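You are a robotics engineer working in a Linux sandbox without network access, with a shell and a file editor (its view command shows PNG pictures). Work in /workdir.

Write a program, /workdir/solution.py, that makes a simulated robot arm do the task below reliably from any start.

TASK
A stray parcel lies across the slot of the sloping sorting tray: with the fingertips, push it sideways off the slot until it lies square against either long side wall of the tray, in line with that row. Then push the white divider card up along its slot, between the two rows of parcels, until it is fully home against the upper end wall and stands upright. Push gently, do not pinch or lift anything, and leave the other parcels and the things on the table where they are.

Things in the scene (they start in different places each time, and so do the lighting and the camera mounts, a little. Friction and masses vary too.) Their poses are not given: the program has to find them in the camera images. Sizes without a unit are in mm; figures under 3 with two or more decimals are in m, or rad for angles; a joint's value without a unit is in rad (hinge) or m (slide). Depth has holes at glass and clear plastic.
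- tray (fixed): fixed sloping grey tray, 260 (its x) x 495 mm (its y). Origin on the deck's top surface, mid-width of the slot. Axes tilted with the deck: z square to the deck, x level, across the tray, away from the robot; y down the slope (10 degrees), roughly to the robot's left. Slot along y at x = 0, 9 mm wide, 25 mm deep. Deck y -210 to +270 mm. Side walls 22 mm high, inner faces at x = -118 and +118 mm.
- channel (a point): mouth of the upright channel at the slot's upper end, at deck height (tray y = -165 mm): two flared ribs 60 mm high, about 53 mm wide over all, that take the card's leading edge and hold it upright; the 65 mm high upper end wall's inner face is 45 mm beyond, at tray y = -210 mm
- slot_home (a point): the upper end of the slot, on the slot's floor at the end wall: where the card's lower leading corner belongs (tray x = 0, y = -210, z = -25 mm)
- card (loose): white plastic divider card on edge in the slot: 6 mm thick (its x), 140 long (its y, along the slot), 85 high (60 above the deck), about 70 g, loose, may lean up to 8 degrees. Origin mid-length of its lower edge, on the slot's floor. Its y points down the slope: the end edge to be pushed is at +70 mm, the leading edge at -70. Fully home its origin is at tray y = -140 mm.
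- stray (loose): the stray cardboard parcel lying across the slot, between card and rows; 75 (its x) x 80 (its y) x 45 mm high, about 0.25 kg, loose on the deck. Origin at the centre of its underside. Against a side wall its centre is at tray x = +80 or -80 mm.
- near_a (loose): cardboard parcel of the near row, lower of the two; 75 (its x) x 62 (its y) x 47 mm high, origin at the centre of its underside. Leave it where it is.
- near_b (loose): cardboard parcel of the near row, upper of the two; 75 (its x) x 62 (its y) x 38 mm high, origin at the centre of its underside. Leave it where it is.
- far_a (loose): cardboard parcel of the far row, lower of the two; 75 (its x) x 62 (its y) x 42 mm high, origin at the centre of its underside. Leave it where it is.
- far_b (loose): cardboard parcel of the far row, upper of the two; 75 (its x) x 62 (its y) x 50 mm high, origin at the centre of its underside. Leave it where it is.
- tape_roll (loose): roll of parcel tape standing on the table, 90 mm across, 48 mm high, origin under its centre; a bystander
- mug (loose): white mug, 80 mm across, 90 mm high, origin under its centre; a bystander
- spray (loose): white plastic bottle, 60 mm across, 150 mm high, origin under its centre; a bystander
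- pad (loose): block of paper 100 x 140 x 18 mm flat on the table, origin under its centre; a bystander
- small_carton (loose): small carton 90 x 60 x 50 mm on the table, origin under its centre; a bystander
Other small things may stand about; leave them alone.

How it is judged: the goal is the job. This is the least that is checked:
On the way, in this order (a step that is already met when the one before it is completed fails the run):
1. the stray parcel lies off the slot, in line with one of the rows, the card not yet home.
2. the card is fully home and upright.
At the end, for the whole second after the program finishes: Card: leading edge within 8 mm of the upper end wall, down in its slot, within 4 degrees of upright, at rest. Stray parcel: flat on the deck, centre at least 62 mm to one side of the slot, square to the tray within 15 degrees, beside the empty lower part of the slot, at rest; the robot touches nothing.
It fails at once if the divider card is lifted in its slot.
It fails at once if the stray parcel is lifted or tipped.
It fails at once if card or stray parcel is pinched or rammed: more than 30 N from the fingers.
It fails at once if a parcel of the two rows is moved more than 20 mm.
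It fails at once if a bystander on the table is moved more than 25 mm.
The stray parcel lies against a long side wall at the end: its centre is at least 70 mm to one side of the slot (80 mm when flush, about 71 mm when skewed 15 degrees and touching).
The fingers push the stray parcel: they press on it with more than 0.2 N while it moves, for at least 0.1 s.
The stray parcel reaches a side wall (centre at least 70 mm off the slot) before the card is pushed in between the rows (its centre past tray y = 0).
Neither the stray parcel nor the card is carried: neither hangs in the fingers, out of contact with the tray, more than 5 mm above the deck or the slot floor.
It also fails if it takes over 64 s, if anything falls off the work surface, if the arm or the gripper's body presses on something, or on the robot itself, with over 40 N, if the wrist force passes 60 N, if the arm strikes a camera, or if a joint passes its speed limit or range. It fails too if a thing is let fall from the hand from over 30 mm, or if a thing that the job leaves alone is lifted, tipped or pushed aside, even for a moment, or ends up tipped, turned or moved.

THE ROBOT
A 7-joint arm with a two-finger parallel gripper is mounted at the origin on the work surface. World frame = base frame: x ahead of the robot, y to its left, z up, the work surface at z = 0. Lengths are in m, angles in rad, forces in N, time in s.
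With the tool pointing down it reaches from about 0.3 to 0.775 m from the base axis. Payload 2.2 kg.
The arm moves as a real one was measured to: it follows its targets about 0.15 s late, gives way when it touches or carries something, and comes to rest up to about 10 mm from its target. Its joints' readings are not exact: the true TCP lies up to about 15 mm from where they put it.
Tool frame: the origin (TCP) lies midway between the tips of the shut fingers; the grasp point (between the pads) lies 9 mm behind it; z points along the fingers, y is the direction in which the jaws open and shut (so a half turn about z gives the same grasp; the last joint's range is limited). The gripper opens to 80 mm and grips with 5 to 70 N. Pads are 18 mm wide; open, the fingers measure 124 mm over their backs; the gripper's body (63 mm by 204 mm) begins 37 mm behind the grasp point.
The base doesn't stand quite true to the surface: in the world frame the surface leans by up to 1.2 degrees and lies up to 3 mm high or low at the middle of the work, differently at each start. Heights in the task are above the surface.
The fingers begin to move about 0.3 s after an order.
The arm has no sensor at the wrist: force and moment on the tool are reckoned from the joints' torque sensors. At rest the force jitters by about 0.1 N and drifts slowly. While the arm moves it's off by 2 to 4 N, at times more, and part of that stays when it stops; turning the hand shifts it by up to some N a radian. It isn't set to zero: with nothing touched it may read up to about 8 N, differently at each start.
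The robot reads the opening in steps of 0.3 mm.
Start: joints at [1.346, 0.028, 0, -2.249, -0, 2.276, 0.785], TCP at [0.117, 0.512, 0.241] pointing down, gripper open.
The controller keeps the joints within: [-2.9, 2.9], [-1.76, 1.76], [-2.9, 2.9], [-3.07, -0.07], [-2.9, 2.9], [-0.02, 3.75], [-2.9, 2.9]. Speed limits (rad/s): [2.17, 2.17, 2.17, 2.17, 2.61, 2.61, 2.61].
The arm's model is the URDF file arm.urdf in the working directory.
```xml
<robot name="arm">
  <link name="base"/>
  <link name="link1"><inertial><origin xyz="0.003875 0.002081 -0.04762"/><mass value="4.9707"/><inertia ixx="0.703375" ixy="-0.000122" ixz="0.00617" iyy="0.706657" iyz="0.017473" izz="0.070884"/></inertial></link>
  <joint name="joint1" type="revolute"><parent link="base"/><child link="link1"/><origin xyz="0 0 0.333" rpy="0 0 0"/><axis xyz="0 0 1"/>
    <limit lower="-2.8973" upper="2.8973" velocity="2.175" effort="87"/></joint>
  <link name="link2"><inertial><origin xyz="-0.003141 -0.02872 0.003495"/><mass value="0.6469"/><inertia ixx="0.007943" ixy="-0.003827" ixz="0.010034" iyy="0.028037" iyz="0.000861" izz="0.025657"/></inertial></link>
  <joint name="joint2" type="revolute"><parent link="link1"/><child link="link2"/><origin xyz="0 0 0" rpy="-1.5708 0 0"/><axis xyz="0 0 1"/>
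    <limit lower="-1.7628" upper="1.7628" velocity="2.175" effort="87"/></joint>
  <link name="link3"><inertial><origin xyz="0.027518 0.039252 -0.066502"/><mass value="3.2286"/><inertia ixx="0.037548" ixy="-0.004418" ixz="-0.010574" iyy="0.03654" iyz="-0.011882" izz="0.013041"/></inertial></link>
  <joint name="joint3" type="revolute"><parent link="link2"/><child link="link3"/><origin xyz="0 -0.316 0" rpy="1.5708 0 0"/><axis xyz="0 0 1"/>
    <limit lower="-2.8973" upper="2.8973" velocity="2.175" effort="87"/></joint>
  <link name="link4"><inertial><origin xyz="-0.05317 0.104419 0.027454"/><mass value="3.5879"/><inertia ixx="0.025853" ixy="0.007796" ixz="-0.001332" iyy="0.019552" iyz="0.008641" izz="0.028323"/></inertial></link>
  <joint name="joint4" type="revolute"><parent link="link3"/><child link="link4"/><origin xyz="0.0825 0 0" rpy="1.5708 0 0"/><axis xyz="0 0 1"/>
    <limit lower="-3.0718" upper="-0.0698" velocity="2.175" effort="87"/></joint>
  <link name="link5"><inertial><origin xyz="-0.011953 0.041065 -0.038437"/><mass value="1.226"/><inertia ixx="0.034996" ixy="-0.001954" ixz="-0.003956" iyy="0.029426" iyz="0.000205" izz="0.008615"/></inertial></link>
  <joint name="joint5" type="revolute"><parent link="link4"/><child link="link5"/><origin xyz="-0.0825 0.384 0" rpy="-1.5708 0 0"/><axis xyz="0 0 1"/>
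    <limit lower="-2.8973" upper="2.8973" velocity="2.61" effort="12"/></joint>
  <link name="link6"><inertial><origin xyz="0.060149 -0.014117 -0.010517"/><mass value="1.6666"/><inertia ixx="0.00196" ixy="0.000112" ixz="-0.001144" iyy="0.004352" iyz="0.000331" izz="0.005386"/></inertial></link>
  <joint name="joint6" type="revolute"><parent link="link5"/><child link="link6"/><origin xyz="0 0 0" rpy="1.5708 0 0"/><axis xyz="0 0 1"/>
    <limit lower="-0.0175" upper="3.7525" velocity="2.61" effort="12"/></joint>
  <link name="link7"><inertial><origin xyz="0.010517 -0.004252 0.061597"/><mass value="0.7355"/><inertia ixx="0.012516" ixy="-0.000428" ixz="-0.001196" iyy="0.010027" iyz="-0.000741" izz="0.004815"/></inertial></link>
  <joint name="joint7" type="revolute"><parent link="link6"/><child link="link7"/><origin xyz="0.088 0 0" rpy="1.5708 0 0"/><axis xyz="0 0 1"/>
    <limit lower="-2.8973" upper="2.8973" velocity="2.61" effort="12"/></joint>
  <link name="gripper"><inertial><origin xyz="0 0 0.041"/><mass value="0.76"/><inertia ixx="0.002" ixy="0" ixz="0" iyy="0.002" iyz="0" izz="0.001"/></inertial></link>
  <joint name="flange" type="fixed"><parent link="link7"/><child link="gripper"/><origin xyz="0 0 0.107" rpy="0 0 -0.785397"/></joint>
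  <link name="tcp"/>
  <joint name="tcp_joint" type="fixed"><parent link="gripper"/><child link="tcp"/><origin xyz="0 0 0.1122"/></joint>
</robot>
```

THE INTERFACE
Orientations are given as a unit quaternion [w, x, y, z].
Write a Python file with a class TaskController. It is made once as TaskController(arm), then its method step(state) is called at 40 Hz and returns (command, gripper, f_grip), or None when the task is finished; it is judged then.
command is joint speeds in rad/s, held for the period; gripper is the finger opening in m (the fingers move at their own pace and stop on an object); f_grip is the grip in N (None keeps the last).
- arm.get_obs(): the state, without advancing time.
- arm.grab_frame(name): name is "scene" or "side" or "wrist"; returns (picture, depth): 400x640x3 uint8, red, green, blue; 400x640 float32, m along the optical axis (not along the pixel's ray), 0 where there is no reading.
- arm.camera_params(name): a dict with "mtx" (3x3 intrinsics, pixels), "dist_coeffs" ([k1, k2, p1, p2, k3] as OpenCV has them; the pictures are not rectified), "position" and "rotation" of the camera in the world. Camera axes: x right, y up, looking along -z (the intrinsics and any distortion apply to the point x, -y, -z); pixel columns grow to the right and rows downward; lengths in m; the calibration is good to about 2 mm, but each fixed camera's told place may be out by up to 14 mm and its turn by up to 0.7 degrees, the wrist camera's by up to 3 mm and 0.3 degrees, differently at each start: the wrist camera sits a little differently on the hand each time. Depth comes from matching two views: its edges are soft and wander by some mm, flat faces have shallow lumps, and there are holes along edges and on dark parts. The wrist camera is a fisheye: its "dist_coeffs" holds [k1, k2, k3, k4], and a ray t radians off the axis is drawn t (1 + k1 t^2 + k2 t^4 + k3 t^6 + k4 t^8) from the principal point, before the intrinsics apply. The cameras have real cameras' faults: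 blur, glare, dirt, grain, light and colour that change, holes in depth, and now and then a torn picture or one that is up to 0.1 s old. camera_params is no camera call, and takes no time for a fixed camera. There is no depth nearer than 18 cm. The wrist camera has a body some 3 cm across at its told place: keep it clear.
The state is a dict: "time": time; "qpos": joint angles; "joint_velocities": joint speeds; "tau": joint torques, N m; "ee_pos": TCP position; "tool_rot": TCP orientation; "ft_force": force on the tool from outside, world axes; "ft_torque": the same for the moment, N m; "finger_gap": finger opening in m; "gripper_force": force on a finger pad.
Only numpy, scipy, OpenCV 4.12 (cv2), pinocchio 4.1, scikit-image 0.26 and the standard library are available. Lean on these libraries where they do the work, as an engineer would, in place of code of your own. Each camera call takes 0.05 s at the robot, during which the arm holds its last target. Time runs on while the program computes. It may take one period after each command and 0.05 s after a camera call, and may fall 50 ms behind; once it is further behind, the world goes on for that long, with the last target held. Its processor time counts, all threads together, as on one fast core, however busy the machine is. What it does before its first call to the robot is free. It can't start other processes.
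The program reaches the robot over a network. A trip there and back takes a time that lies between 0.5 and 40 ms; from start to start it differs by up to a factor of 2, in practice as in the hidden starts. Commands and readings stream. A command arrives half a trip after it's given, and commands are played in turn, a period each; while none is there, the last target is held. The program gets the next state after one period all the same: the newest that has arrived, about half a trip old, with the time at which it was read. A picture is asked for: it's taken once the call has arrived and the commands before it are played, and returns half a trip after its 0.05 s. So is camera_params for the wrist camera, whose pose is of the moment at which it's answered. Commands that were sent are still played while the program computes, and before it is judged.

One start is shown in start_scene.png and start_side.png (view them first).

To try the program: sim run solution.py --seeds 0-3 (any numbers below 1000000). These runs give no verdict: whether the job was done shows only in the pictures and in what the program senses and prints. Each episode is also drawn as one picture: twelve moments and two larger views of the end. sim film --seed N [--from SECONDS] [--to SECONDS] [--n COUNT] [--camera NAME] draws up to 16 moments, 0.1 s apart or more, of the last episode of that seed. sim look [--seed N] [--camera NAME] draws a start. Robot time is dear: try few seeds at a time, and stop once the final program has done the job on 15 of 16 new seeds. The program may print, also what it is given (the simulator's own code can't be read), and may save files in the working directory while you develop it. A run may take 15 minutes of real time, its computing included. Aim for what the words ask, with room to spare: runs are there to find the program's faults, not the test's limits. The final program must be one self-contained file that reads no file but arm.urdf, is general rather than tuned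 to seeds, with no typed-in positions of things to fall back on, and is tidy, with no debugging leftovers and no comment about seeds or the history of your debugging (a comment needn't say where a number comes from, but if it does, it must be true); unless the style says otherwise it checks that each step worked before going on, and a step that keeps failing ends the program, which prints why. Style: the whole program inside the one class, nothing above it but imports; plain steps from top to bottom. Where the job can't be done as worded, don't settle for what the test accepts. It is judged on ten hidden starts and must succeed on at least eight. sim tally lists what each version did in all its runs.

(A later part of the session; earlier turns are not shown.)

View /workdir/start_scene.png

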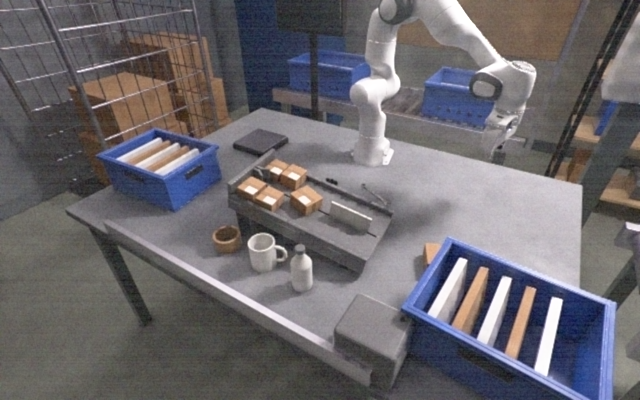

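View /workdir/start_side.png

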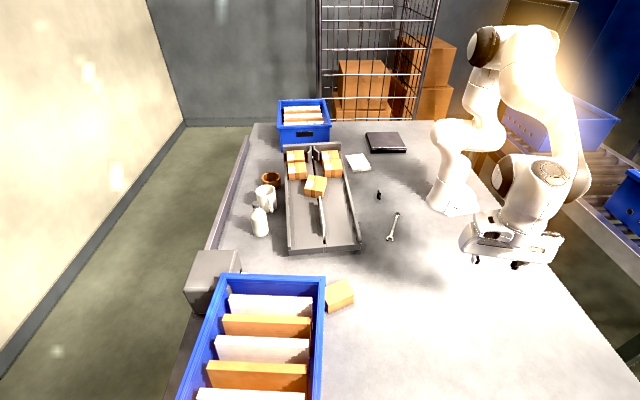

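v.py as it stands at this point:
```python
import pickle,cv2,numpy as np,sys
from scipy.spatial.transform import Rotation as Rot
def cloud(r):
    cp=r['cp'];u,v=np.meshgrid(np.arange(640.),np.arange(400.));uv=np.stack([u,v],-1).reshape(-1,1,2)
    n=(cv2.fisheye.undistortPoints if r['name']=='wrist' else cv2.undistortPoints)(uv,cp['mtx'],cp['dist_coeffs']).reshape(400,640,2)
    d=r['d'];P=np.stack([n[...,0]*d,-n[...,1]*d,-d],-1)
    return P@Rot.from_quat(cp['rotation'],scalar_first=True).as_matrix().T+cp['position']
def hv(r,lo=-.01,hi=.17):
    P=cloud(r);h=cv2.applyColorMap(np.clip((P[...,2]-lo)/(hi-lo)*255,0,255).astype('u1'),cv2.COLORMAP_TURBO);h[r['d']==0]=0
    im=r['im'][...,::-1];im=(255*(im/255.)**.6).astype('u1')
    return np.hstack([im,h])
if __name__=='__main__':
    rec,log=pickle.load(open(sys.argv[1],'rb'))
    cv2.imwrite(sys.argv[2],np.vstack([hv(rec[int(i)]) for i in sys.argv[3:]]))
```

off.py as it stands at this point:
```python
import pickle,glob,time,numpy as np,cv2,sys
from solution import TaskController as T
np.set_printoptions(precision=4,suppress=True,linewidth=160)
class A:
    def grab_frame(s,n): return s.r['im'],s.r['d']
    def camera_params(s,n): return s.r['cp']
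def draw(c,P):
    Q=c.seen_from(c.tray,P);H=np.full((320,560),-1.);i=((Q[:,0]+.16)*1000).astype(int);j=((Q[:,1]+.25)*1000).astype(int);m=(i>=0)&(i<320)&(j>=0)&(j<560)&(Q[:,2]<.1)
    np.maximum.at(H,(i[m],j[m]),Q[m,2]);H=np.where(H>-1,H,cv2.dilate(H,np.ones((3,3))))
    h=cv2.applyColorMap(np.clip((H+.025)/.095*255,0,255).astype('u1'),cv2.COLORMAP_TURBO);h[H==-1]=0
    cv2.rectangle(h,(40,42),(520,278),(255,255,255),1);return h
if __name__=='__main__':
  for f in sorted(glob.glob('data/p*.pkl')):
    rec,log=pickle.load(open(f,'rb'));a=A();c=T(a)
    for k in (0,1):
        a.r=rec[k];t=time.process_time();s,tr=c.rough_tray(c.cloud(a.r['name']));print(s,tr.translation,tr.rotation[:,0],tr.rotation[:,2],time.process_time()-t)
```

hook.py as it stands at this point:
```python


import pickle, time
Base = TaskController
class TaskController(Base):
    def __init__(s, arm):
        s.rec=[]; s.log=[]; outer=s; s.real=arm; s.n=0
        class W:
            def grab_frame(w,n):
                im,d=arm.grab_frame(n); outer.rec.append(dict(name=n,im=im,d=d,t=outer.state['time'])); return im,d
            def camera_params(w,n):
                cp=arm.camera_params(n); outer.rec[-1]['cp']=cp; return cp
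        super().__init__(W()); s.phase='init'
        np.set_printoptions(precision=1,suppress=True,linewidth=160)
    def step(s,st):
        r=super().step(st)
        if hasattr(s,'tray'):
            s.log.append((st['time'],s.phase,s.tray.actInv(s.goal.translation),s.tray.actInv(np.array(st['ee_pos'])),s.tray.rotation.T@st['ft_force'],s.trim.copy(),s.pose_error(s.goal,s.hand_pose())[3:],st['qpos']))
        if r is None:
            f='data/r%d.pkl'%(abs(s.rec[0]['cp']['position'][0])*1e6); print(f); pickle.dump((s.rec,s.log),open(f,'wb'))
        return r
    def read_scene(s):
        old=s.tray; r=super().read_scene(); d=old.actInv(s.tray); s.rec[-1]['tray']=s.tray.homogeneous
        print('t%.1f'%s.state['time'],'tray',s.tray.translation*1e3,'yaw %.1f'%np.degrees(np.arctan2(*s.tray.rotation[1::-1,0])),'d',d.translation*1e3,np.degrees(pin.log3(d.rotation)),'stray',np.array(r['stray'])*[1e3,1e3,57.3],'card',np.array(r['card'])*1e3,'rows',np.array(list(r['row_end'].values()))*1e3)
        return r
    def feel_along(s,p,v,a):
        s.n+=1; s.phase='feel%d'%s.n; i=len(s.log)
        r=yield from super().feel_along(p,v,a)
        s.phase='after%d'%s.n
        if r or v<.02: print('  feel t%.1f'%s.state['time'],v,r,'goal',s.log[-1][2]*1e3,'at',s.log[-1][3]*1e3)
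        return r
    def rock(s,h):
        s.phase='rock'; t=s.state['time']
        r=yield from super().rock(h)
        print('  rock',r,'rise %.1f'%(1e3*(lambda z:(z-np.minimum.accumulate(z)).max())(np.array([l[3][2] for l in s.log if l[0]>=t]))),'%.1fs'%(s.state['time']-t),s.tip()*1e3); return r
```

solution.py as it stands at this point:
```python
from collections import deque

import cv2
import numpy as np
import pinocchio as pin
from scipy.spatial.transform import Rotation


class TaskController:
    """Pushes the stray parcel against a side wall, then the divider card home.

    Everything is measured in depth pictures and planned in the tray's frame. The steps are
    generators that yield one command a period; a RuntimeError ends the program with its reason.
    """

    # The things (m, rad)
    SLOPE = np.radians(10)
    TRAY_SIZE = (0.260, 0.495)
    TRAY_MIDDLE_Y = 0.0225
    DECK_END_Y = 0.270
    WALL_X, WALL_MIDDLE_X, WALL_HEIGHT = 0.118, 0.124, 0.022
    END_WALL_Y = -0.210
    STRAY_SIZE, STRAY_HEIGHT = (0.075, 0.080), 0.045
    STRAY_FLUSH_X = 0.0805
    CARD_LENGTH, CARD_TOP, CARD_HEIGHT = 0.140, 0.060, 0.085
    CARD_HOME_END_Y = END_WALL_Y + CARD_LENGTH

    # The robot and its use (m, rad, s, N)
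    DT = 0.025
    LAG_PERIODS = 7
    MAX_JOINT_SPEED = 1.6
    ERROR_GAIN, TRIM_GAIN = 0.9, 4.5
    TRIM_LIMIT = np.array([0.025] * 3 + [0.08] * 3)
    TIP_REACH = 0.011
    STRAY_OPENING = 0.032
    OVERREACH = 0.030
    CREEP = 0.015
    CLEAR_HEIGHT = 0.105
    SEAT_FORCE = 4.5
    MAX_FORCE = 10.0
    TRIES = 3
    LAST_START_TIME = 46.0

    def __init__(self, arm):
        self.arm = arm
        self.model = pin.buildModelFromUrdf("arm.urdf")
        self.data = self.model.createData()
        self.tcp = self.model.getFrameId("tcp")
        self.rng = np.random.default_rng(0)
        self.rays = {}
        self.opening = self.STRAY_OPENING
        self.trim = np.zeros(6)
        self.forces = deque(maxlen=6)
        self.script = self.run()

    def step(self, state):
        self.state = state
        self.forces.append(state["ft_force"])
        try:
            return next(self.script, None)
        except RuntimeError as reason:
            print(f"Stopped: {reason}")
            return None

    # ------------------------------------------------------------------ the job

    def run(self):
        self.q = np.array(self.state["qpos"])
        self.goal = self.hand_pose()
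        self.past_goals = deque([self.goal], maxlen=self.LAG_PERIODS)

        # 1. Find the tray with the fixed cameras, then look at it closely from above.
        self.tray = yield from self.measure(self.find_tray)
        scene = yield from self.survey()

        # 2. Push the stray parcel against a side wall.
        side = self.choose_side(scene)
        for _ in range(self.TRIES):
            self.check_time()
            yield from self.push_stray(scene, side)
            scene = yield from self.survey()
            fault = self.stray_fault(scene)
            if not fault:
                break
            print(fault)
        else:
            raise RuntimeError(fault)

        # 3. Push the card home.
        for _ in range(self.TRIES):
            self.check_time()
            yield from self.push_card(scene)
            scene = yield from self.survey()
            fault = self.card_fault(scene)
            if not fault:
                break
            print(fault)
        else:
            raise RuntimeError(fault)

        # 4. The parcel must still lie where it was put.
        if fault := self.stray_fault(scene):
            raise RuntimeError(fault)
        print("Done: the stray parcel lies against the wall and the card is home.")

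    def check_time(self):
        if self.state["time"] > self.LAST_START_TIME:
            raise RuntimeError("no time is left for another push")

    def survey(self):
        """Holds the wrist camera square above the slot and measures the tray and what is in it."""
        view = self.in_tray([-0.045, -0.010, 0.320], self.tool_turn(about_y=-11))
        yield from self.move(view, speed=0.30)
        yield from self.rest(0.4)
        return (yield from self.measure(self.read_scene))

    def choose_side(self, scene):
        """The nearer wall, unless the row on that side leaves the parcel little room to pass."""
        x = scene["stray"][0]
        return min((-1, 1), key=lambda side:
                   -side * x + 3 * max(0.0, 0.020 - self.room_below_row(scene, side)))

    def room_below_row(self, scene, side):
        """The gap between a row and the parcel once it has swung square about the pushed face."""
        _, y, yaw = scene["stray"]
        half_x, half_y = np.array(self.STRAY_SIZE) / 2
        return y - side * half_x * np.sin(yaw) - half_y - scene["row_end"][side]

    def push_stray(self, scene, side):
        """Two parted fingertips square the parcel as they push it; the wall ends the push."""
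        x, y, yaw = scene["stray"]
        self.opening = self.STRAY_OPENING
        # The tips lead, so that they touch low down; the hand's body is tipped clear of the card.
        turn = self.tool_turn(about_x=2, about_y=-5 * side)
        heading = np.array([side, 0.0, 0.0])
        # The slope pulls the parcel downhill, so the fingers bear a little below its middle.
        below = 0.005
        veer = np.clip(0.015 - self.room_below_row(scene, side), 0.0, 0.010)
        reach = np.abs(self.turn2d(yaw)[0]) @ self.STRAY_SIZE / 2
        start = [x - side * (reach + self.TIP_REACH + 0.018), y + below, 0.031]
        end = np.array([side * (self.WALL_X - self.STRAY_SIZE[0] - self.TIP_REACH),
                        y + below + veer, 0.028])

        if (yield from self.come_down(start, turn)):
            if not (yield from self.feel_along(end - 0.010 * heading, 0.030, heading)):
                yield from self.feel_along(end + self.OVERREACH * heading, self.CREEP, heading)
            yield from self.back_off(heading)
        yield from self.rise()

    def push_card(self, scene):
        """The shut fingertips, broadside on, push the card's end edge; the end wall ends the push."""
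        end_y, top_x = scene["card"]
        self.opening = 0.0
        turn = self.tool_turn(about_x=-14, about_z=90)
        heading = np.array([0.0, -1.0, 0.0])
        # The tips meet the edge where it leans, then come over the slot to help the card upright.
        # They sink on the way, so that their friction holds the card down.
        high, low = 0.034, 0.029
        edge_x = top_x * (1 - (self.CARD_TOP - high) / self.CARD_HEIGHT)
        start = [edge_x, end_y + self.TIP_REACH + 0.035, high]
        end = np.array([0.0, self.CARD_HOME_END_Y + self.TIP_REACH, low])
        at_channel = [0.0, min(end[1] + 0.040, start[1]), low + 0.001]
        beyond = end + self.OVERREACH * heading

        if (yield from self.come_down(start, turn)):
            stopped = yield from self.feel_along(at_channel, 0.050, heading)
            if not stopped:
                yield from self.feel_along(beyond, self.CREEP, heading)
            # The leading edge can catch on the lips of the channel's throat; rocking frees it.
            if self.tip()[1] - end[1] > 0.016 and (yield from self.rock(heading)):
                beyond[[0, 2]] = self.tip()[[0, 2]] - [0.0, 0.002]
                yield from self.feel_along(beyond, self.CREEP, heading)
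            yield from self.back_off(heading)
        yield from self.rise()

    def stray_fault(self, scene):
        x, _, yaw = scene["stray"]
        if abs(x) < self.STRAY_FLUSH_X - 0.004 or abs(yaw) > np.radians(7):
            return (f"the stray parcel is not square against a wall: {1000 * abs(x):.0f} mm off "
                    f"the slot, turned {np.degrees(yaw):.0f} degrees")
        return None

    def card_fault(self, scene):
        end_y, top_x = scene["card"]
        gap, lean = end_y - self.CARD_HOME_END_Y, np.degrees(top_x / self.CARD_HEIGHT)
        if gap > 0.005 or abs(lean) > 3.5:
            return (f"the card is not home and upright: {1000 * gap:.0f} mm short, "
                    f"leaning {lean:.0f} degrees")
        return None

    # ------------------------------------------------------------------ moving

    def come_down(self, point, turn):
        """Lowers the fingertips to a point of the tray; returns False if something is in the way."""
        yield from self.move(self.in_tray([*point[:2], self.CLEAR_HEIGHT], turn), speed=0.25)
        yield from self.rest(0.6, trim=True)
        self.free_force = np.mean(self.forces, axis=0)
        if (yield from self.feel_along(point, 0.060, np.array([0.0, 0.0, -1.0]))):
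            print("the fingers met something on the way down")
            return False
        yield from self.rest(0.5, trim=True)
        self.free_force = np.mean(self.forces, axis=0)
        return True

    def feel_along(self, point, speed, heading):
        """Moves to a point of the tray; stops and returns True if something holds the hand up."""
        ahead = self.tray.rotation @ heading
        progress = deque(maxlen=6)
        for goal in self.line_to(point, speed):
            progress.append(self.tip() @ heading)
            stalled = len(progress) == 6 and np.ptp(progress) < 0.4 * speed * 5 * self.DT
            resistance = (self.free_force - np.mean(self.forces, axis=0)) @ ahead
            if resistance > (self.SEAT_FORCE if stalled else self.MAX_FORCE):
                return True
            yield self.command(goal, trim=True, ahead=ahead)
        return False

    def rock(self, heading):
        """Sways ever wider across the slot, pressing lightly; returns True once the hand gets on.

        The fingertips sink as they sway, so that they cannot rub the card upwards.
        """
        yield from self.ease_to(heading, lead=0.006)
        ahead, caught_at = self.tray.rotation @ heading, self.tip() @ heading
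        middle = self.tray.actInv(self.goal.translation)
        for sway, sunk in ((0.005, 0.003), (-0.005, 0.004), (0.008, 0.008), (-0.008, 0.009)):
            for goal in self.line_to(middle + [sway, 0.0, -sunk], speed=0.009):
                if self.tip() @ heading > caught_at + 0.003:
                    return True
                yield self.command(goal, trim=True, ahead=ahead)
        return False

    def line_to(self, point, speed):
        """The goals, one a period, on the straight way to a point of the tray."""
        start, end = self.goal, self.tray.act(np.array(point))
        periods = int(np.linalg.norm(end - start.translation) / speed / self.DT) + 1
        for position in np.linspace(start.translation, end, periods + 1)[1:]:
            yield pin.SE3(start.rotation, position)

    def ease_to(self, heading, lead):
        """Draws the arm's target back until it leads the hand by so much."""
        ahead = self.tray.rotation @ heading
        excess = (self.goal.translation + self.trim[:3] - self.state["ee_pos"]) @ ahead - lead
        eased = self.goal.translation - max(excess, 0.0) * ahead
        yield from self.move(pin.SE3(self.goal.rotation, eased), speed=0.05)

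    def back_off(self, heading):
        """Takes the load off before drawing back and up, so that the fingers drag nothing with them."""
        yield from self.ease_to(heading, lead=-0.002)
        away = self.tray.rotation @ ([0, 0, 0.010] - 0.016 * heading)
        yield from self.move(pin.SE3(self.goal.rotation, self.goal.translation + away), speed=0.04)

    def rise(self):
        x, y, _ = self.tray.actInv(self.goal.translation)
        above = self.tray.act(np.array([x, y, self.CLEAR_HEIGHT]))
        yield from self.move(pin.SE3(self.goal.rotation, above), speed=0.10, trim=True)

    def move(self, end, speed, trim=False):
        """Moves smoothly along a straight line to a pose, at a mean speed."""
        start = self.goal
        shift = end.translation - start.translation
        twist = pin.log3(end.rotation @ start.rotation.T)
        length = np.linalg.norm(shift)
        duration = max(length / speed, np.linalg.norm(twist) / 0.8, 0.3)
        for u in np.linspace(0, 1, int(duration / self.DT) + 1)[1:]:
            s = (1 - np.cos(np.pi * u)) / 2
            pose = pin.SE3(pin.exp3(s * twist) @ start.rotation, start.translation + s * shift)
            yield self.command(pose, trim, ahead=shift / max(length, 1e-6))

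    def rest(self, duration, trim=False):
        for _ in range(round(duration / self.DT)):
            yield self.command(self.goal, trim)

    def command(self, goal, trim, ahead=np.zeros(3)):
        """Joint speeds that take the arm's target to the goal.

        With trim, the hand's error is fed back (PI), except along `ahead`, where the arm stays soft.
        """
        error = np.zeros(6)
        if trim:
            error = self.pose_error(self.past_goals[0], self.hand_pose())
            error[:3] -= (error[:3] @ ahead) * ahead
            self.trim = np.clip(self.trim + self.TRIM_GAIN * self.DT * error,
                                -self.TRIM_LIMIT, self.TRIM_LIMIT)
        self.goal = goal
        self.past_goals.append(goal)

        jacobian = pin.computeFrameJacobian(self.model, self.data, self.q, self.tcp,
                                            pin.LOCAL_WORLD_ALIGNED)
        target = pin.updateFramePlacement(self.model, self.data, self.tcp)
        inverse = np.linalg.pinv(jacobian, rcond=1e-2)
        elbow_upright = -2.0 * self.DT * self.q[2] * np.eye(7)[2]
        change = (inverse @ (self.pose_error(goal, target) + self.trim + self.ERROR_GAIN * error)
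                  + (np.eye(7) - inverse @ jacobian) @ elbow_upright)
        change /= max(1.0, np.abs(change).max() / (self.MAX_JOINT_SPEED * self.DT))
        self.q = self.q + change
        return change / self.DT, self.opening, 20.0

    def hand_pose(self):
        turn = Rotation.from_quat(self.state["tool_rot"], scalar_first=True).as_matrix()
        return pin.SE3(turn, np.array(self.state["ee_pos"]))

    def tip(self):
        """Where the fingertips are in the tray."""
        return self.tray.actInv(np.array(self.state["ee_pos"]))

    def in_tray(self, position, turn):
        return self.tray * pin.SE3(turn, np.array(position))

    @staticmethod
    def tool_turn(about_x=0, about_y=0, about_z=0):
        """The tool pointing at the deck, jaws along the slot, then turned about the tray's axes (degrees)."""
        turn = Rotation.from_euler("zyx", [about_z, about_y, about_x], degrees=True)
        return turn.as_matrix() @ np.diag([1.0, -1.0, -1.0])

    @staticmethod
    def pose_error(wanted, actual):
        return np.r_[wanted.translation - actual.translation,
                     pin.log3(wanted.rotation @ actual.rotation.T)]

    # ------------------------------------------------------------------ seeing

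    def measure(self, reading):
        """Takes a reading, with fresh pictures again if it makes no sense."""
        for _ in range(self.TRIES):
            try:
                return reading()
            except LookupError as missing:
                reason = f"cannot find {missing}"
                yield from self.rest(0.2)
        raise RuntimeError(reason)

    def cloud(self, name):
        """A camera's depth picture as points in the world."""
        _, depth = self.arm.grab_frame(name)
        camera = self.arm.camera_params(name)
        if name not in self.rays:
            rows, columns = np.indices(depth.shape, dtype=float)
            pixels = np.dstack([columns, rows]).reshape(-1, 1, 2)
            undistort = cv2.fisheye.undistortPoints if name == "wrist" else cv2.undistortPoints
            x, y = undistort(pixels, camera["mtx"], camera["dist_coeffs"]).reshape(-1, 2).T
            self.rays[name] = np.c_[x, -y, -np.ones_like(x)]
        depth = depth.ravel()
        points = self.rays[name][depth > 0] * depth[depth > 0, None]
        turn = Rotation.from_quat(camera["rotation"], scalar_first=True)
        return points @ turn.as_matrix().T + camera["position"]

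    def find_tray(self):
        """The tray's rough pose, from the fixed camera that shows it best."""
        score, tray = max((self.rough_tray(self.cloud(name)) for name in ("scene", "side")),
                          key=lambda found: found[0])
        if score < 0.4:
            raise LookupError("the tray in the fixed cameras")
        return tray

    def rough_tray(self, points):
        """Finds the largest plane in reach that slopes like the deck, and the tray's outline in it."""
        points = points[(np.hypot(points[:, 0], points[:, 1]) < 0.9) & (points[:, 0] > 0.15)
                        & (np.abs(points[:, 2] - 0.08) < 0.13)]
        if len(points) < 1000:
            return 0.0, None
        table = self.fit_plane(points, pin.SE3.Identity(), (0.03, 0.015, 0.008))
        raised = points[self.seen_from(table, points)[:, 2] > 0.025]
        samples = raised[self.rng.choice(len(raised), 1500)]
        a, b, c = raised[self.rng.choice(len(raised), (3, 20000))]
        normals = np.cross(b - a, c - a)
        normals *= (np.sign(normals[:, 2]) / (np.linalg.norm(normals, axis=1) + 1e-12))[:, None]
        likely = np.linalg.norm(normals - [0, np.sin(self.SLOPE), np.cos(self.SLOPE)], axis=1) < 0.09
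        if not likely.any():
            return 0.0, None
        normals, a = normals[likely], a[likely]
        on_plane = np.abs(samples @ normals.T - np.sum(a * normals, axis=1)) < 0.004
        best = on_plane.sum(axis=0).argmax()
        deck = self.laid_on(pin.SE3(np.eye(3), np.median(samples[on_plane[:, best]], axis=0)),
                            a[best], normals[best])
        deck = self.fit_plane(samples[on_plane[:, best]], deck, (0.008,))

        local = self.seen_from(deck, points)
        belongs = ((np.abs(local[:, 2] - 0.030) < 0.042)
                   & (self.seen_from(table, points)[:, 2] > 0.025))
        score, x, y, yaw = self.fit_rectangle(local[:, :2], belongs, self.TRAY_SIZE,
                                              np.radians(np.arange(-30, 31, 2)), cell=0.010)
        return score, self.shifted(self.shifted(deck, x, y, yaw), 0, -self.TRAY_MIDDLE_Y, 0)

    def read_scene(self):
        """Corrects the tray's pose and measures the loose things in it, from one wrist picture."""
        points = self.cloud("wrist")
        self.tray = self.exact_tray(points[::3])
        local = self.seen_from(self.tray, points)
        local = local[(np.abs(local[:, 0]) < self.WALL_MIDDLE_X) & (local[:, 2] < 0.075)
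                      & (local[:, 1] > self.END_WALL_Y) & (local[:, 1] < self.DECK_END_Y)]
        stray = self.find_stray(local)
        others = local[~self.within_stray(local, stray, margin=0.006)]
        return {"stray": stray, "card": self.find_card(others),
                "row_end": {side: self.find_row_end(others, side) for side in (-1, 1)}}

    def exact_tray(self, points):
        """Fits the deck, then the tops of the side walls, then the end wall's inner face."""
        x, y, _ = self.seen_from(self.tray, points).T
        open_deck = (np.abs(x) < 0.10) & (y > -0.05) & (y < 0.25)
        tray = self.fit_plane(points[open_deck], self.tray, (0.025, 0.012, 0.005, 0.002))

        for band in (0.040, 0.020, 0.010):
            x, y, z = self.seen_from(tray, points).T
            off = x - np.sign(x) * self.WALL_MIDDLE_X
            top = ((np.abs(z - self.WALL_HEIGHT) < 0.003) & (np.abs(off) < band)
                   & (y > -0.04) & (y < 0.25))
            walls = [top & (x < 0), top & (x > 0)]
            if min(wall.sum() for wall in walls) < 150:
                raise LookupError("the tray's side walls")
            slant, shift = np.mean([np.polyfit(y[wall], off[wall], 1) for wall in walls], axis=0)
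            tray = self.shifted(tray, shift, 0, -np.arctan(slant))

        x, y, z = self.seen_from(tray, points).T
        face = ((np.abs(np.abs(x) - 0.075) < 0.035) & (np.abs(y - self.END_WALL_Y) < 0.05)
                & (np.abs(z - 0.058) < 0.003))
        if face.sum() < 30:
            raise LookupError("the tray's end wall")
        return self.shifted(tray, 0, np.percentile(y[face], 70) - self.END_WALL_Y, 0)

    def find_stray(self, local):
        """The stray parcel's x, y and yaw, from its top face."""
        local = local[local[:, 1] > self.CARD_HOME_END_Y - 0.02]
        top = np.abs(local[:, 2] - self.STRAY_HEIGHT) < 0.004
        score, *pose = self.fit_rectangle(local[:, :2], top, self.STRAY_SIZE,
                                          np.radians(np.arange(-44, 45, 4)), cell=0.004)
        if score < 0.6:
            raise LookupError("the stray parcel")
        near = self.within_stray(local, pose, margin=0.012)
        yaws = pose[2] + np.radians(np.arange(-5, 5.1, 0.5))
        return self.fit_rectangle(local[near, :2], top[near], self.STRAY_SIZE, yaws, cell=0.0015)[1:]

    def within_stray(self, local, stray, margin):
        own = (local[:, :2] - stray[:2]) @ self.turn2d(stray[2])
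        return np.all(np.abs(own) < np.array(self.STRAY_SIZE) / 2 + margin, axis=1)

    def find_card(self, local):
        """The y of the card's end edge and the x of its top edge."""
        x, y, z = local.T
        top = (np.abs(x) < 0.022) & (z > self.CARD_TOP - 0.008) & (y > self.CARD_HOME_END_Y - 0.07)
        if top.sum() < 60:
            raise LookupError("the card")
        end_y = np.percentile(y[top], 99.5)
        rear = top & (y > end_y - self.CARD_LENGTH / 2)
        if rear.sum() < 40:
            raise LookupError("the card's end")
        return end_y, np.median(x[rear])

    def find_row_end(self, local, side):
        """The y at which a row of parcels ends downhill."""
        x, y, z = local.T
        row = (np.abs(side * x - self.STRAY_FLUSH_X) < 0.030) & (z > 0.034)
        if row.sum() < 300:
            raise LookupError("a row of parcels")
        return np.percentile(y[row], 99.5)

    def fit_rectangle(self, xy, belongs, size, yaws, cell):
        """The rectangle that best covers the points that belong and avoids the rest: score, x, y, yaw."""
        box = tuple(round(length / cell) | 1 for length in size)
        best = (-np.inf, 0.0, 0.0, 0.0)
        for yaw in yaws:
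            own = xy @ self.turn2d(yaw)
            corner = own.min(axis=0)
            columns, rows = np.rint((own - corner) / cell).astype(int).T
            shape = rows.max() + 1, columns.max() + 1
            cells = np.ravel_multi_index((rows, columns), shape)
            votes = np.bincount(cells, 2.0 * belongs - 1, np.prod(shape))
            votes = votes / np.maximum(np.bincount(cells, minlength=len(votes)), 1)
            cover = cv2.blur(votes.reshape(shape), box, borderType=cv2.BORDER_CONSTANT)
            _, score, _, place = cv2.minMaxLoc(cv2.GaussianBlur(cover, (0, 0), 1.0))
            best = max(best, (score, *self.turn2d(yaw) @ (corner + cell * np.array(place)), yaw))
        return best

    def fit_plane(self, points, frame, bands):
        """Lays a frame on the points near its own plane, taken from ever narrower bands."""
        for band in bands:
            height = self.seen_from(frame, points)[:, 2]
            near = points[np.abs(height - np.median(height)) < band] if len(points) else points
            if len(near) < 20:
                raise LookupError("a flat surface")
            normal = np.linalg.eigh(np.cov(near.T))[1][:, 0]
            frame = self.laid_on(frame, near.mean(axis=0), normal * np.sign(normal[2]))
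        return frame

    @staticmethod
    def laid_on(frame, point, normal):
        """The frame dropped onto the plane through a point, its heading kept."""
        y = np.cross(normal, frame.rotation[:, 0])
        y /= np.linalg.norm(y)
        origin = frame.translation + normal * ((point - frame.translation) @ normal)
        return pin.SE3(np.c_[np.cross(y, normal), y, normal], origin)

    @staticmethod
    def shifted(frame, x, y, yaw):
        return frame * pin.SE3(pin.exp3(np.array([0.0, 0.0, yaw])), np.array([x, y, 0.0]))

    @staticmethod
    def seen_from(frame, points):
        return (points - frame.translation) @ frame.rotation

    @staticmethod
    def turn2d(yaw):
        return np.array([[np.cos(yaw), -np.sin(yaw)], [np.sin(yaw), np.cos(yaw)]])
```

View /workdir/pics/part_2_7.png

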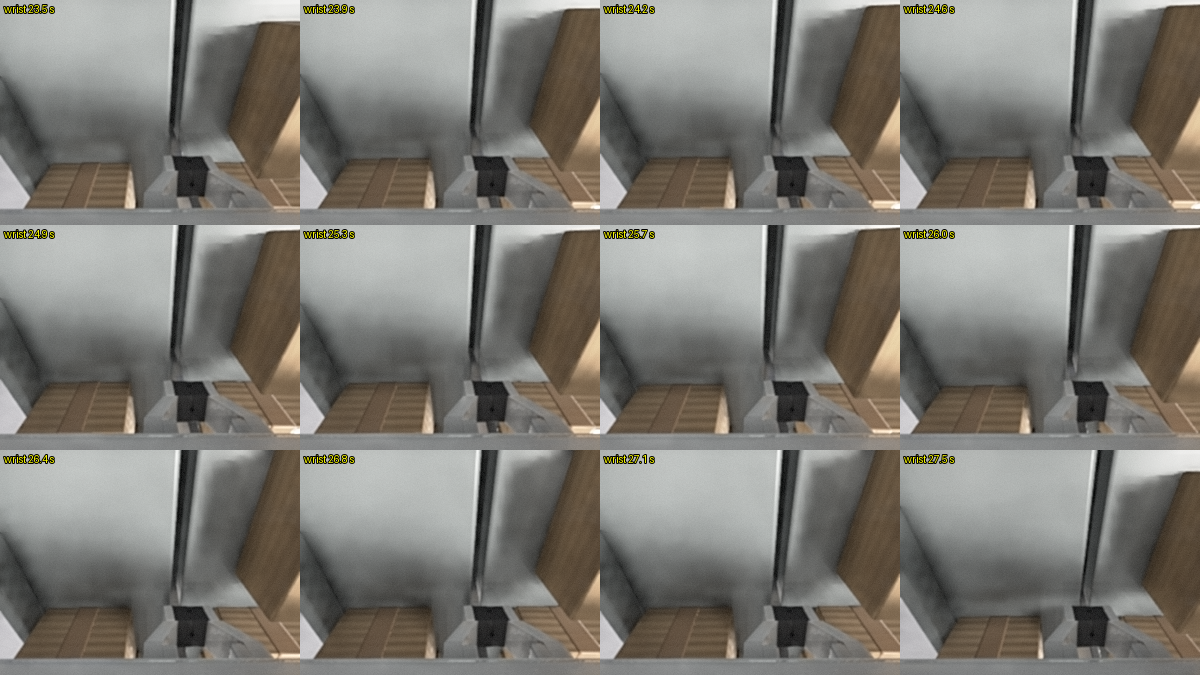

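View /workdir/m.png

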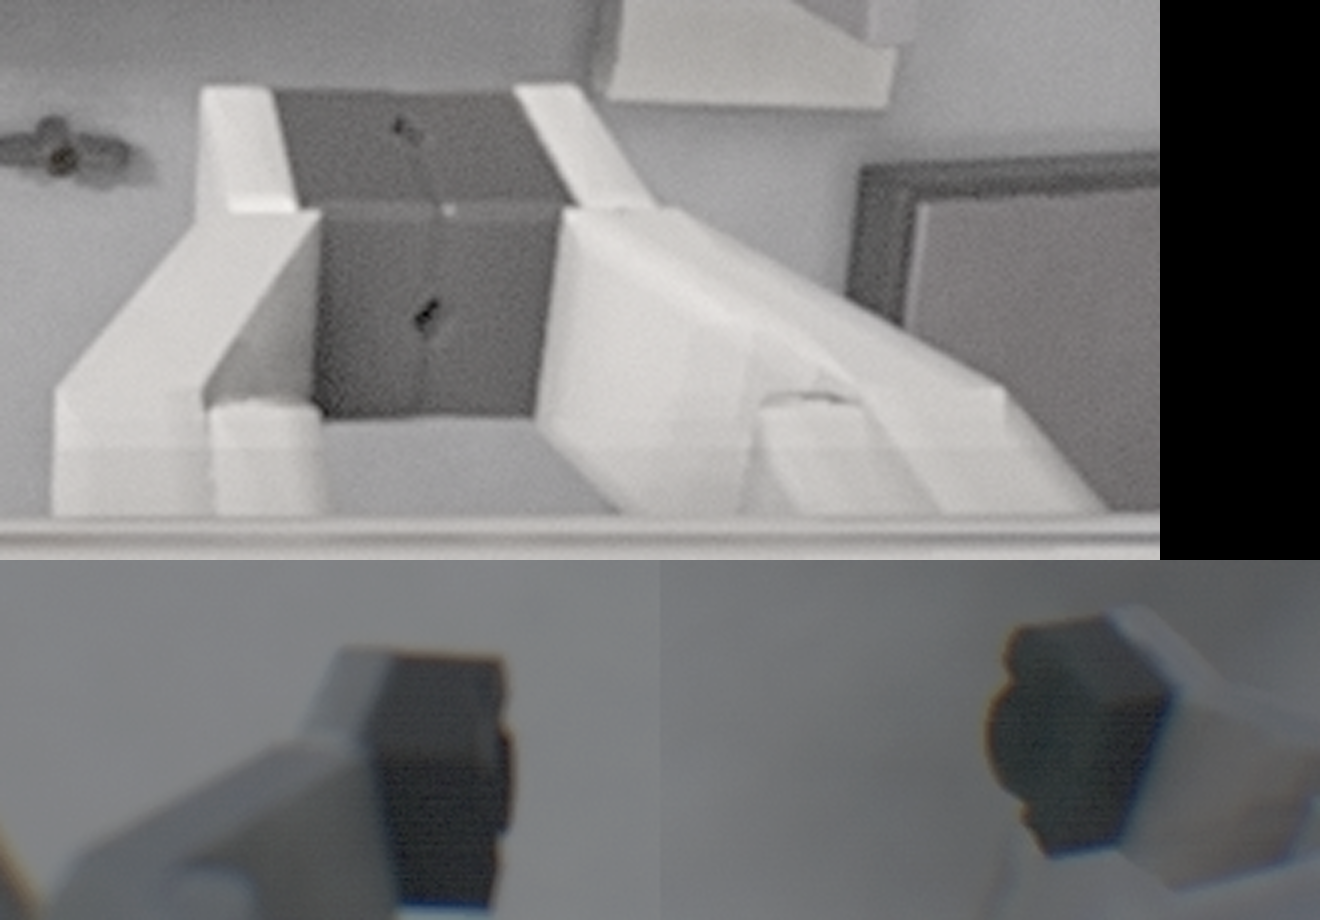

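```bash
cd /workdir; python3 - <<'E'
s=open('solution.py').read()
def rep(a,b):
    global s
    assert s.count(a)==1,a
    s=s.replace(a,b)
rep('''fed back (PI), except along `ahead`, where the arm stays soft.
        """
        error = np.zeros(6)
''','''integrated away, except along `ahead`, where the arm stays soft.
        """
''')
rep(" + self.ERROR_GAIN * error)",")")
rep("ERROR_GAIN, TRIM_GAIN = 0.9, 4.5","TRIM_GAIN = 3.0")
a=s.index("        # The tips meet the edge where");b=s.index('    def stray_fault')
s=s[:a]+'''        # The tips meet the edge where it leans, then come over the slot to help the card upright.
        # They sink on the way, so that their friction holds the card down.
        high, low = 0.036, 0.031
        edge_x = top_x * (1 - (self.CARD_TOP - high) / self.CARD_HEIGHT)
        start = [edge_x, end_y + self.TIP_REACH + 0.042, high]
        home_y = self.CARD_HOME_END_Y + self.TIP_REACH
        at_channel = [0.0, min(home_y + 0.040, start[1]), low]
        beyond = [0.0, home_y - self.OVERREACH, low - 0.003]

        if (yield from self.come_down(start, turn)):
            if not (yield from self.feel_along(at_channel, 0.050, heading)):
                yield from self.feel_along(beyond, self.CREEP, heading)
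            # The leading edge can catch on the lips of the channel's throat; rocking frees it.
            if self.tip()[1] > home_y + 0.016 and (yield from self.rock(heading)):
                # The channel guides the card from here, so the arm must not fight it.
                x, _, z = self.tip() - self.tray.rotation.T @ self.trim[:3]
                y, sunk_z = self.tray.actInv(self.goal.translation)[1:]
                z = min(z, sunk_z)
                yield from self.feel_along([x, y, z], 0.040, heading, trim=False)
                yield from self.feel_along([x, beyond[1], z - 0.002], self.CREEP, heading, trim=False)
            yield from self.back_off(heading)
        yield from self.rise()

'''+s[b:]
a=s.index('    def rock');b=s.index('    def line_to')
s=s[:a]+'''    def rock(self, heading):
        """Sways across the slot while pressing lightly; returns True once the hand gets on.

        The fingertips sink as they sway, so that they do not rub the card upwards.
        """
        yield from self.ease_to(heading, lead=0.007)
        caught_at, force_before = self.tip(), np.mean(self.forces, axis=0)
        for sway, sink, force_limit in ((0.005, 0.40, 3.5), (-0.006, 0.05, 4.5), (0.008, 0.25, 5.5)):
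            side = np.sign(sway)
            far = self.tray.actInv(self.goal.translation) + 0.030 * np.array([side, 0.0, -sink])
            for goal in self.line_to(far, speed=0.012):
                moved = self.tip() - caught_at
                if moved @ heading > 0.002:
                    return True
                load = side * (force_before - np.mean(self.forces, axis=0)) @ self.tray.rotation[:, 0]
                if moved[0] / sway > 1 or load > force_limit:
                    break
                yield self.command(goal, trim=False)
        return False

'''+s[b:]
rep("def feel_along(self, point, speed, heading):","def feel_along(self, point, speed, heading, trim=True):")
rep("            yield self.command(goal, trim=True, ahead=ahead)","            yield self.command(goal, trim, ahead)")
open('solution.py','w').write(s)
h=open('hook.py').read()
h=h.replace("feel_along(s,p,v,a)","feel_along(s,p,v,a,**k)").replace("feel_along(p,v,a)","feel_along(p,v,a,**k)")
h+='''    def push_card(s,sc):
        s.i0=len(s.log); s.cy=sc['card'][0]; yield from super().push_card(sc); s.cy=None
    def back_off(s,h):
        if getattr(s,'cy',None) is not None:
            L=[l for l in s.log[s.i0:] if l[3][2]<.045 and l[3][1]<s.cy+.016]
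            if L:
                z=np.array([l[3][2] for l in L]); F=np.array([l[4] for l in L]); F-=F[:10].mean(0)
                print('  contact: rise %.1f'%(1e3*(z-np.minimum.accumulate(z)).max()),'minz %.1f'%(z.min()*1e3),'maxF',abs(F).max(0))
        yield from super().back_off(h)
'''
open('hook.py','w').write(h)
E
cat solution.py hook.py > dev.py; sim run dev.py --seeds 6-9
python3 - <<'E'
import sys;sys.path.insert(0,'/workdir')
from v import *
rec,_=pickle.load(open('data/p1318548.pkl','rb'));P=cloud(rec[1])[rec[1]['d']>0]
m=(P[:,0]>.35)&(P[:,0]<.75)&(P[:,1]>.3)&(P[:,1]<.8)&(P[:,2]>.11);print('bin',np.percentile(P[m],[.5,99.5],axis=0))
E
```

```text
seed 6: ran (37.23 s, 0.6 s of it while the program computed)
  peaks (forces smoothed over 0.04 s; joint_speed as a share of its limit): {'wrist_N': 6.7, 'joint_speed': 0.55}
  printed:
    t2.8 tray [541.9 -27.  115.8] yaw -2.5 d [  7.7 -12.1   3.3] [-0.7 -0.  -0.5] stray [ 9.6 -5.6 13.5] card [225.2   0. ] rows [-63.9 -67.4]
      feel t11.9 0.015 True goal [-51.5  -0.6  28. ] at [-37.    0.1  28.1]
    t14.4 tray [540.7 -27.6 114.8] yaw -2.4 d [-1.2 -0.5 -1.1] [-0.2  0.2  0.2] stray [-80.2   4.2  -1.5] card [225.5  -0.1] rows [-64.1 -68.4]
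      feel t26.3 0.015 True goal [ -0.  -40.7  30.1] at [  0.2 -30.3  30.6]
      rock True rise 0.3 3.6s [ -5.4 -32.3  25.9]
      feel t31.9 0.015 True goal [ -3.4 -67.   21.9] at [ -5.3 -55.7  22. ]
      contact: rise 0.3 minz 21.8 maxF [5.  4.1 5.1]
    t35.7 tray [540.5 -27.  115.3] yaw -2.7 d [-0.2  0.5  0.7] [ 0.  -0.1 -0.3] stray [-79.7   4.3  -1. ] card [-72.3   2.5] rows [-65.  -67.1]
    Done: the stray parcel lies against the wall and the card is home.
    data/r1331832.pkl
seed 7: ran (31.3 s, 0.69 s of it while the program computed)
  peaks (forces smoothed over 0.04 s; joint_speed as a share of its limit): {'wrist_N': 5.72, 'joint_speed': 0.49}
  printed:
    t2.7 tray [545.9  38.6 113.2] yaw -5.8 d [-1.8  2.9  7.3] [-1.1 -0.9  0. ] stray [12.3 -1.  -8. ] card [231.    0.2] rows [-65.8 -67. ]
      feel t9.6 0.015 True goal [32.8  4.  28. ] at [30.   4.  27.7]
    t12.1 tray [545.3  39.2 112.8] yaw -5.7 d [-0.7  0.6 -0.3] [0.  0.1 0.1] stray [81.   7.5 -2.5] card [231.1  -0.1] rows [-65.3 -66.9]
      feel t26.0 0.015 True goal [  0.  -69.2  28.9] at [ -0.1 -57.1  29.2]
      contact: rise 0.1 minz 29.1 maxF [2.  3.8 2.8]
    t29.8 tray [545.6  39.4 113.4] yaw -5.7 d [0.3 0.1 0.6] [ 0. -0.  0.] stray [80.8  6.5 -0.5] card [-71.    0.4] rows [-65.4 -66.2]
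    Done: the stray parcel lies against the wall and the card is home.
    data/r1300989.pkl
seed 8: ran (34.07 s, 0.75 s of it while the program computed)
  peaks (forces smoothed over 0.04 s; joint_speed as a share of its limit): {'wrist_N': 6.35, 'joint_speed': 0.56}
  printed:
    t2.7 tray [528.4  49.6 109.7] yaw 6.6 d [25.9 17.7  6.1] [-1.4 -1.  -1.6] stray [-17.1   1.1 -10. ] card [216.   -0.8] rows [-66.2 -67. ]
      feel t10.7 0.015 True goal [-48.9   6.1  28. ] at [-35.2   6.7  28.1]
    t13.1 tray [528.   50.3 109.4] yaw 6.8 d [-0.3  0.8 -0.2] [0.  0.1 0.2] stray [-80.4  -2.9   0. ] card [218.7   0.3] rows [-66.2 -67.1]
      feel t24.9 0.015 True goal [  0.  -41.5  30. ] at [  0.3 -29.9  30.4]
      rock True rise 0.9 1.6s [  4.3 -32.5  30.8]
      feel t28.7 0.015 True goal [  6.5 -66.3  22.9] at [  4.4 -55.2  24.8]
      contact: rise 0.9 minz 24.7 maxF [1.8 5.5 2.3]
    t32.5 tray [528.1  50.7 109.9] yaw 6.7 d [0.2 0.3 0.6] [ 0.  -0.1 -0.1] stray [-79.9  -2.2  -1. ] card [-72.9   1.9] rows [-66.1 -66.9]
    Done: the stray parcel lies against the wall and the card is home.
    data/r1359868.pkl
seed 9: ran (33.93 s, 0.63 s of it while the program computed)
  peaks (forces smoothed over 0.04 s; joint_speed as a share of its limit): {'wrist_N': 6.04, 'joint_speed': 0.57}
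  printed:
    t2.9 tray [561.8 -33.5 111.3] yaw 6.8 d [ 5.5 -5.6 26.4] [-1.8 -0.8  0.7] stray [-22.1  -0.4 -19. ] card [233.8   0.2] rows [-64.3 -64.7]
      feel t10.8 0.015 True goal [-50.4   7.9  28. ] at [-36.    8.5  28.3]
    t13.3 tray [561.3 -34.5 111.1] yaw 6.7 d [-0.7 -0.8 -0.4] [-0.1  0.1 -0.1] stray [-81.3  -4.7  -1. ] card [230.7   0.4] rows [-64.9 -64.3]
      feel t25.1 0.015 True goal [  0.  -38.8  30.1] at [ -0.2 -28.9  30.4]
      rock True rise 1.7 1.4s [  3.7 -31.6  32.2]
      feel t28.6 0.015 True goal [  3.9 -65.   24.3] at [  1.5 -54.3  27.2]
      contact: rise 1.9 minz 27.1 maxF [1.9 5.4 2.4]
    t32.4 tray [561.6 -34.8 111.7] yaw 6.8 d [ 0.3 -0.5  0.5] [ 0. -0.  0.] stray [-80.5  -4.5   0. ] card [-70.1  -0.5] rows [-62.6 -63.4]
    Done: the stray parcel lies against the wall and the card is home.
    data/r1329888.pkl
seed 6 drawn, picture: /workdir/pics/film_15_6.png
seed 7 drawn, picture: /workdir/pics/film_15_7.png
seed 8 drawn, picture: /workdir/pics/film_15_8.png
seed 9 drawn, picture: /workdir/pics/film_15_9.png
4 run
bin [[0.54805303 0.47106404 0.11045927]
 [0.74903892 0.74822222 0.16951333]]
```

```bash
cd /workdir; python3 - <<'E'
s=open('solution.py').read()
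def rep(a,b):
    global s
    assert s.count(a)==1,a
    s=s.replace(a,b)
a=s.index("            if self.tip()[1] > home_y");b=s.index("            yield from self.back_off(heading)\n        yield from self.rise()\n\n    def stray_fault")
s=s[:a]+'''            if self.tip()[1] > home_y + 0.016:
                print("the card caught short of home: rocking it")
                if (yield from self.rock(heading)):
                    yield from self.follow_channel(beyond[1], heading)
'''+s[b:]
rep("min(home_y + 0.040, start[1])","home_y + 0.040")
rep('''    def line_to(''','''    def follow_channel(self, to_y, heading):
        """Pushes on with the arm slack sideways, as a side load would bind the card in the channel."""
        slack_x, _, slack_z = self.tip() - self.tray.rotation.T @ self.trim[:3]
        _, y, z = self.tray.actInv(self.goal.translation)
        z = min(z, slack_z)
        yield from self.feel_along([slack_x, y, z], 0.040, heading, trim=False)
        yield from self.feel_along([slack_x, to_y, z - 0.002], self.CREEP, heading, trim=False)

    def line_to(''')
rep("LAST_START_TIME = 46.0","LAST_START_TIME = 44.0")
rep('''        print("Done: the stray parcel lies against the wall and the card is home.")
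''','''        print(f"Done: the stray parcel is {self.describe_stray(scene)}; "
              f"the card is {self.describe_card(scene)}.")
''')
a=s.index("    def stray_fault");b=s.index("    # ------------------------------------------------------------------ moving")
s=s[:a]+'''    def stray_fault(self, scene):
        x, _, yaw = scene["stray"]
        if abs(x) < self.STRAY_FLUSH_X - 0.004 or abs(yaw) > np.radians(7):
            return f"the stray parcel is not square against a wall: {self.describe_stray(scene)}"
        return None

    def card_fault(self, scene):
        end_y, top_x = scene["card"]
        if end_y > self.CARD_HOME_END_Y + 0.005 or abs(top_x) / self.CARD_HEIGHT > np.radians(3.5):
            return f"the card is not home and upright: {self.describe_card(scene)}"
        return None

    def describe_stray(self, scene):
        x, _, yaw = scene["stray"]
        return f"at x = {1000 * x:.0f} mm, turned {np.degrees(yaw):.1f} degrees"

    def describe_card(self, scene):
        end_y, top_x = scene["card"]
        return (f"{1000 * (end_y - self.CARD_HOME_END_Y):.1f} mm from home, "
                f"leaning {np.degrees(top_x / self.CARD_HEIGHT):.1f} degrees")

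'''+s[b:]
rep('''        samples = raised[''','''        if len(raised) < 200:
            return 0.0, None
        samples = raised[''')
rep('''            height = self.seen_from(frame, points)[:, 2]
            near = points[np.abs(height - np.median(height)) < band] if len(points) else points
''','''            height = self.seen_from(frame, points)[:, 2]
            near = points[np.abs(height - np.median(height)) < band]
''')
rep('''        tray = self.fit_plane(points[open_deck]''','''        if open_deck.sum() < 1000:
            raise LookupError("the tray's deck")
        tray = self.fit_plane(points[open_deck]''')
open('solution.py','w').write(s)
E
cat > off2.py <<'E'
from off import *
import pinocchio as pin
rng=np.random.default_rng(1)
for f in sorted(glob.glob('data/r*.pkl')):
    rec,log=pickle.load(open(f,'rb'));a=A();c=T(a);T0=pin.SE3(rec[2]['tray']);o=[]
    for k in (0,1):
        a.r=rec[k];s,tr=c.rough_tray(c.cloud(a.r['name']));d=T0.actInv(tr);o.append('%.2f %s %s'%(s,(d.translation*1e3).round(),np.degrees(pin.log3(d.rotation)).round(1)))
    res=[]
    for i in range(6):
        r=dict(rec[2]);d=r['d'].copy()
        holes=cv2.GaussianBlur(rng.normal(size=d.shape),(0,0),4);d[holes>np.percentile(holes,75)]=0;r['d']=d;a.r=r
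        c.tray=T0*pin.SE3(pin.exp3(rng.uniform(-1,1,3)*np.radians([2.5,2.5,4])),rng.uniform(-1,1,3)*.03)
        try:
            sc=c.read_scene();res.append(np.r_[T0.actInv(c.tray).translation*1e3,np.array(sc['stray'])*[1e3,1e3,57],np.array(sc['card'])*1e3])
        except LookupError as e: print('  fail',e)
    print(o,'spread',np.ptp(res,axis=0).round(1))
E
python3 off2.py
```

```text
  fail the stray parcel
['0.82 [-39.   7.   2.] [1.2 3.  0. ]', '0.89 [ 2. -3. -7.] [ 1.1  0.9 -0. ]'] spread [ 0.3  0.3  0.   2.4  0.9  3.  10.4  0.7]
  fail the stray parcel
  fail the stray parcel
  fail the stray parcel
['0.79 [-27.   3. -14.] [1.3 1.9 4.2]', '0.86 [-12.  -3.   7.] [-0.2  0.5  0.3]'] spread [0.1 0.3 0.1 0.3 1.7 4.  0.5 0.7]
['0.81 [-27. -13.   1.] [0.3 2.1 0.7]', '0.87 [-12.   2.  -7.] [ 1.4  1.3 -1.3]'] spread [0.4 0.4 0.1 2.3 1.6 1.5 5.6 0.8]
  fail the stray parcel
  fail the stray parcel
['0.80 [-37.  11. -16.] [ 1.5  1.  -0.7]', '0.88 [ -6.   7. -26.] [ 1.8  0.8 -0.7]'] spread [0.2 0.4 0.  0.9 1.2 3.5 8.8 0.6]
['0.84 [-14.  -3.  -8.] [1.  2.  2.5]', '0.85 [-8. 12. -3.] [0.7 0.  0.5]'] spread [0.3 1.2 0.  1.2 1.5 2.  7.1 1. ]
  fail the stray parcel
['0.83 [-25.  -1.  13.] [0.4 1.9 0.7]', '0.84 [ -5. -11. -21.] [1.5 1.2 0.7]'] spread [0.7 0.4 0.1 1.1 1.  4.  8.1 1.3]
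  fail the stray parcel
['0.76 [-26.  -3. -15.] [1.3 1.1 1.6]', '0.89 [-26. -18.  -6.] [1.4 1.  1.6]'] spread [0.4 0.3 0.1 1.  1.5 1.  3.9 0.6]
```

```bash
cd /workdir; sed -i 's/if score < 0.6:/if score < 0.4:/' solution.py; sim run solution.py --seeds 100-105
```

```text
seed 100: ran (31.46 s, 0.64 s of it while the program computed)
  peaks (forces smoothed over 0.04 s; joint_speed as a share of its limit): {'wrist_N': 5.53, 'joint_speed': 0.47}
  printed:
    Done: the stray parcel is at x = 80 mm, turned 0.5 degrees; the card is -1.0 mm from home, leaning -0.1 degrees.
seed 101: ran (35.59 s, 0.7 s of it while the program computed)
  peaks (forces smoothed over 0.04 s; joint_speed as a share of its limit): {'wrist_N': 7.54, 'joint_speed': 0.55}
  printed:
    the card caught short of home: rocking it
    Done: the stray parcel is at x = 80 mm, turned -2.0 degrees; the card is -1.3 mm from home, leaning 0.0 degrees.
seed 102: ran (30.38 s, 0.62 s of it while the program computed)
  peaks (forces smoothed over 0.04 s; joint_speed as a share of its limit): {'wrist_N': 6.18, 'joint_speed': 0.52}
  printed:
    Done: the stray parcel is at x = 82 mm, turned 0.0 degrees; the card is 0.2 mm from home, leaning 0.6 degrees.
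seed 103: ran (36.86 s, 0.67 s of it while the program computed)
  peaks (forces smoothed over 0.04 s; joint_speed as a share of its limit): {'wrist_N': 7.0, 'joint_speed': 0.56}
  printed:
    the card caught short of home: rocking it
    Done: the stray parcel is at x = -80 mm, turned 1.0 degrees; the card is 0.4 mm from home, leaning 0.8 degrees.
seed 104: ran (35.57 s, 0.54 s of it while the program computed)
  peaks (forces smoothed over 0.04 s; joint_speed as a share of its limit): {'wrist_N': 7.01, 'joint_speed': 0.48}
  printed:
    the card caught short of home: rocking it
    Done: the stray parcel is at x = 80 mm, turned -0.5 degrees; the card is -0.2 mm from home, leaning 0.4 degrees.
seed 105: ran (32.82 s, 0.59 s of it while the program computed)
  peaks (forces smoothed over 0.04 s; joint_speed as a share of its limit): {'wrist_N': 7.43, 'joint_speed': 0.49}
  printed:
    the card caught short of home: rocking it
    Done: the stray parcel is at x = 81 mm, turned 0.5 degrees; the card is -0.3 mm from home, leaning 0.6 degrees.
seed 100 drawn, picture: /workdir/pics/film_21_100.png
seed 101 drawn, picture: /workdir/pics/film_21_101.png
seed 102 drawn, picture: /workdir/pics/film_21_102.png
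seed 103 drawn, picture: /workdir/pics/film_21_103.png
seed 104 drawn, picture: /workdir/pics/film_21_104.png
seed 105 drawn, picture: /workdir/pics/film_21_105.png
6 run
```

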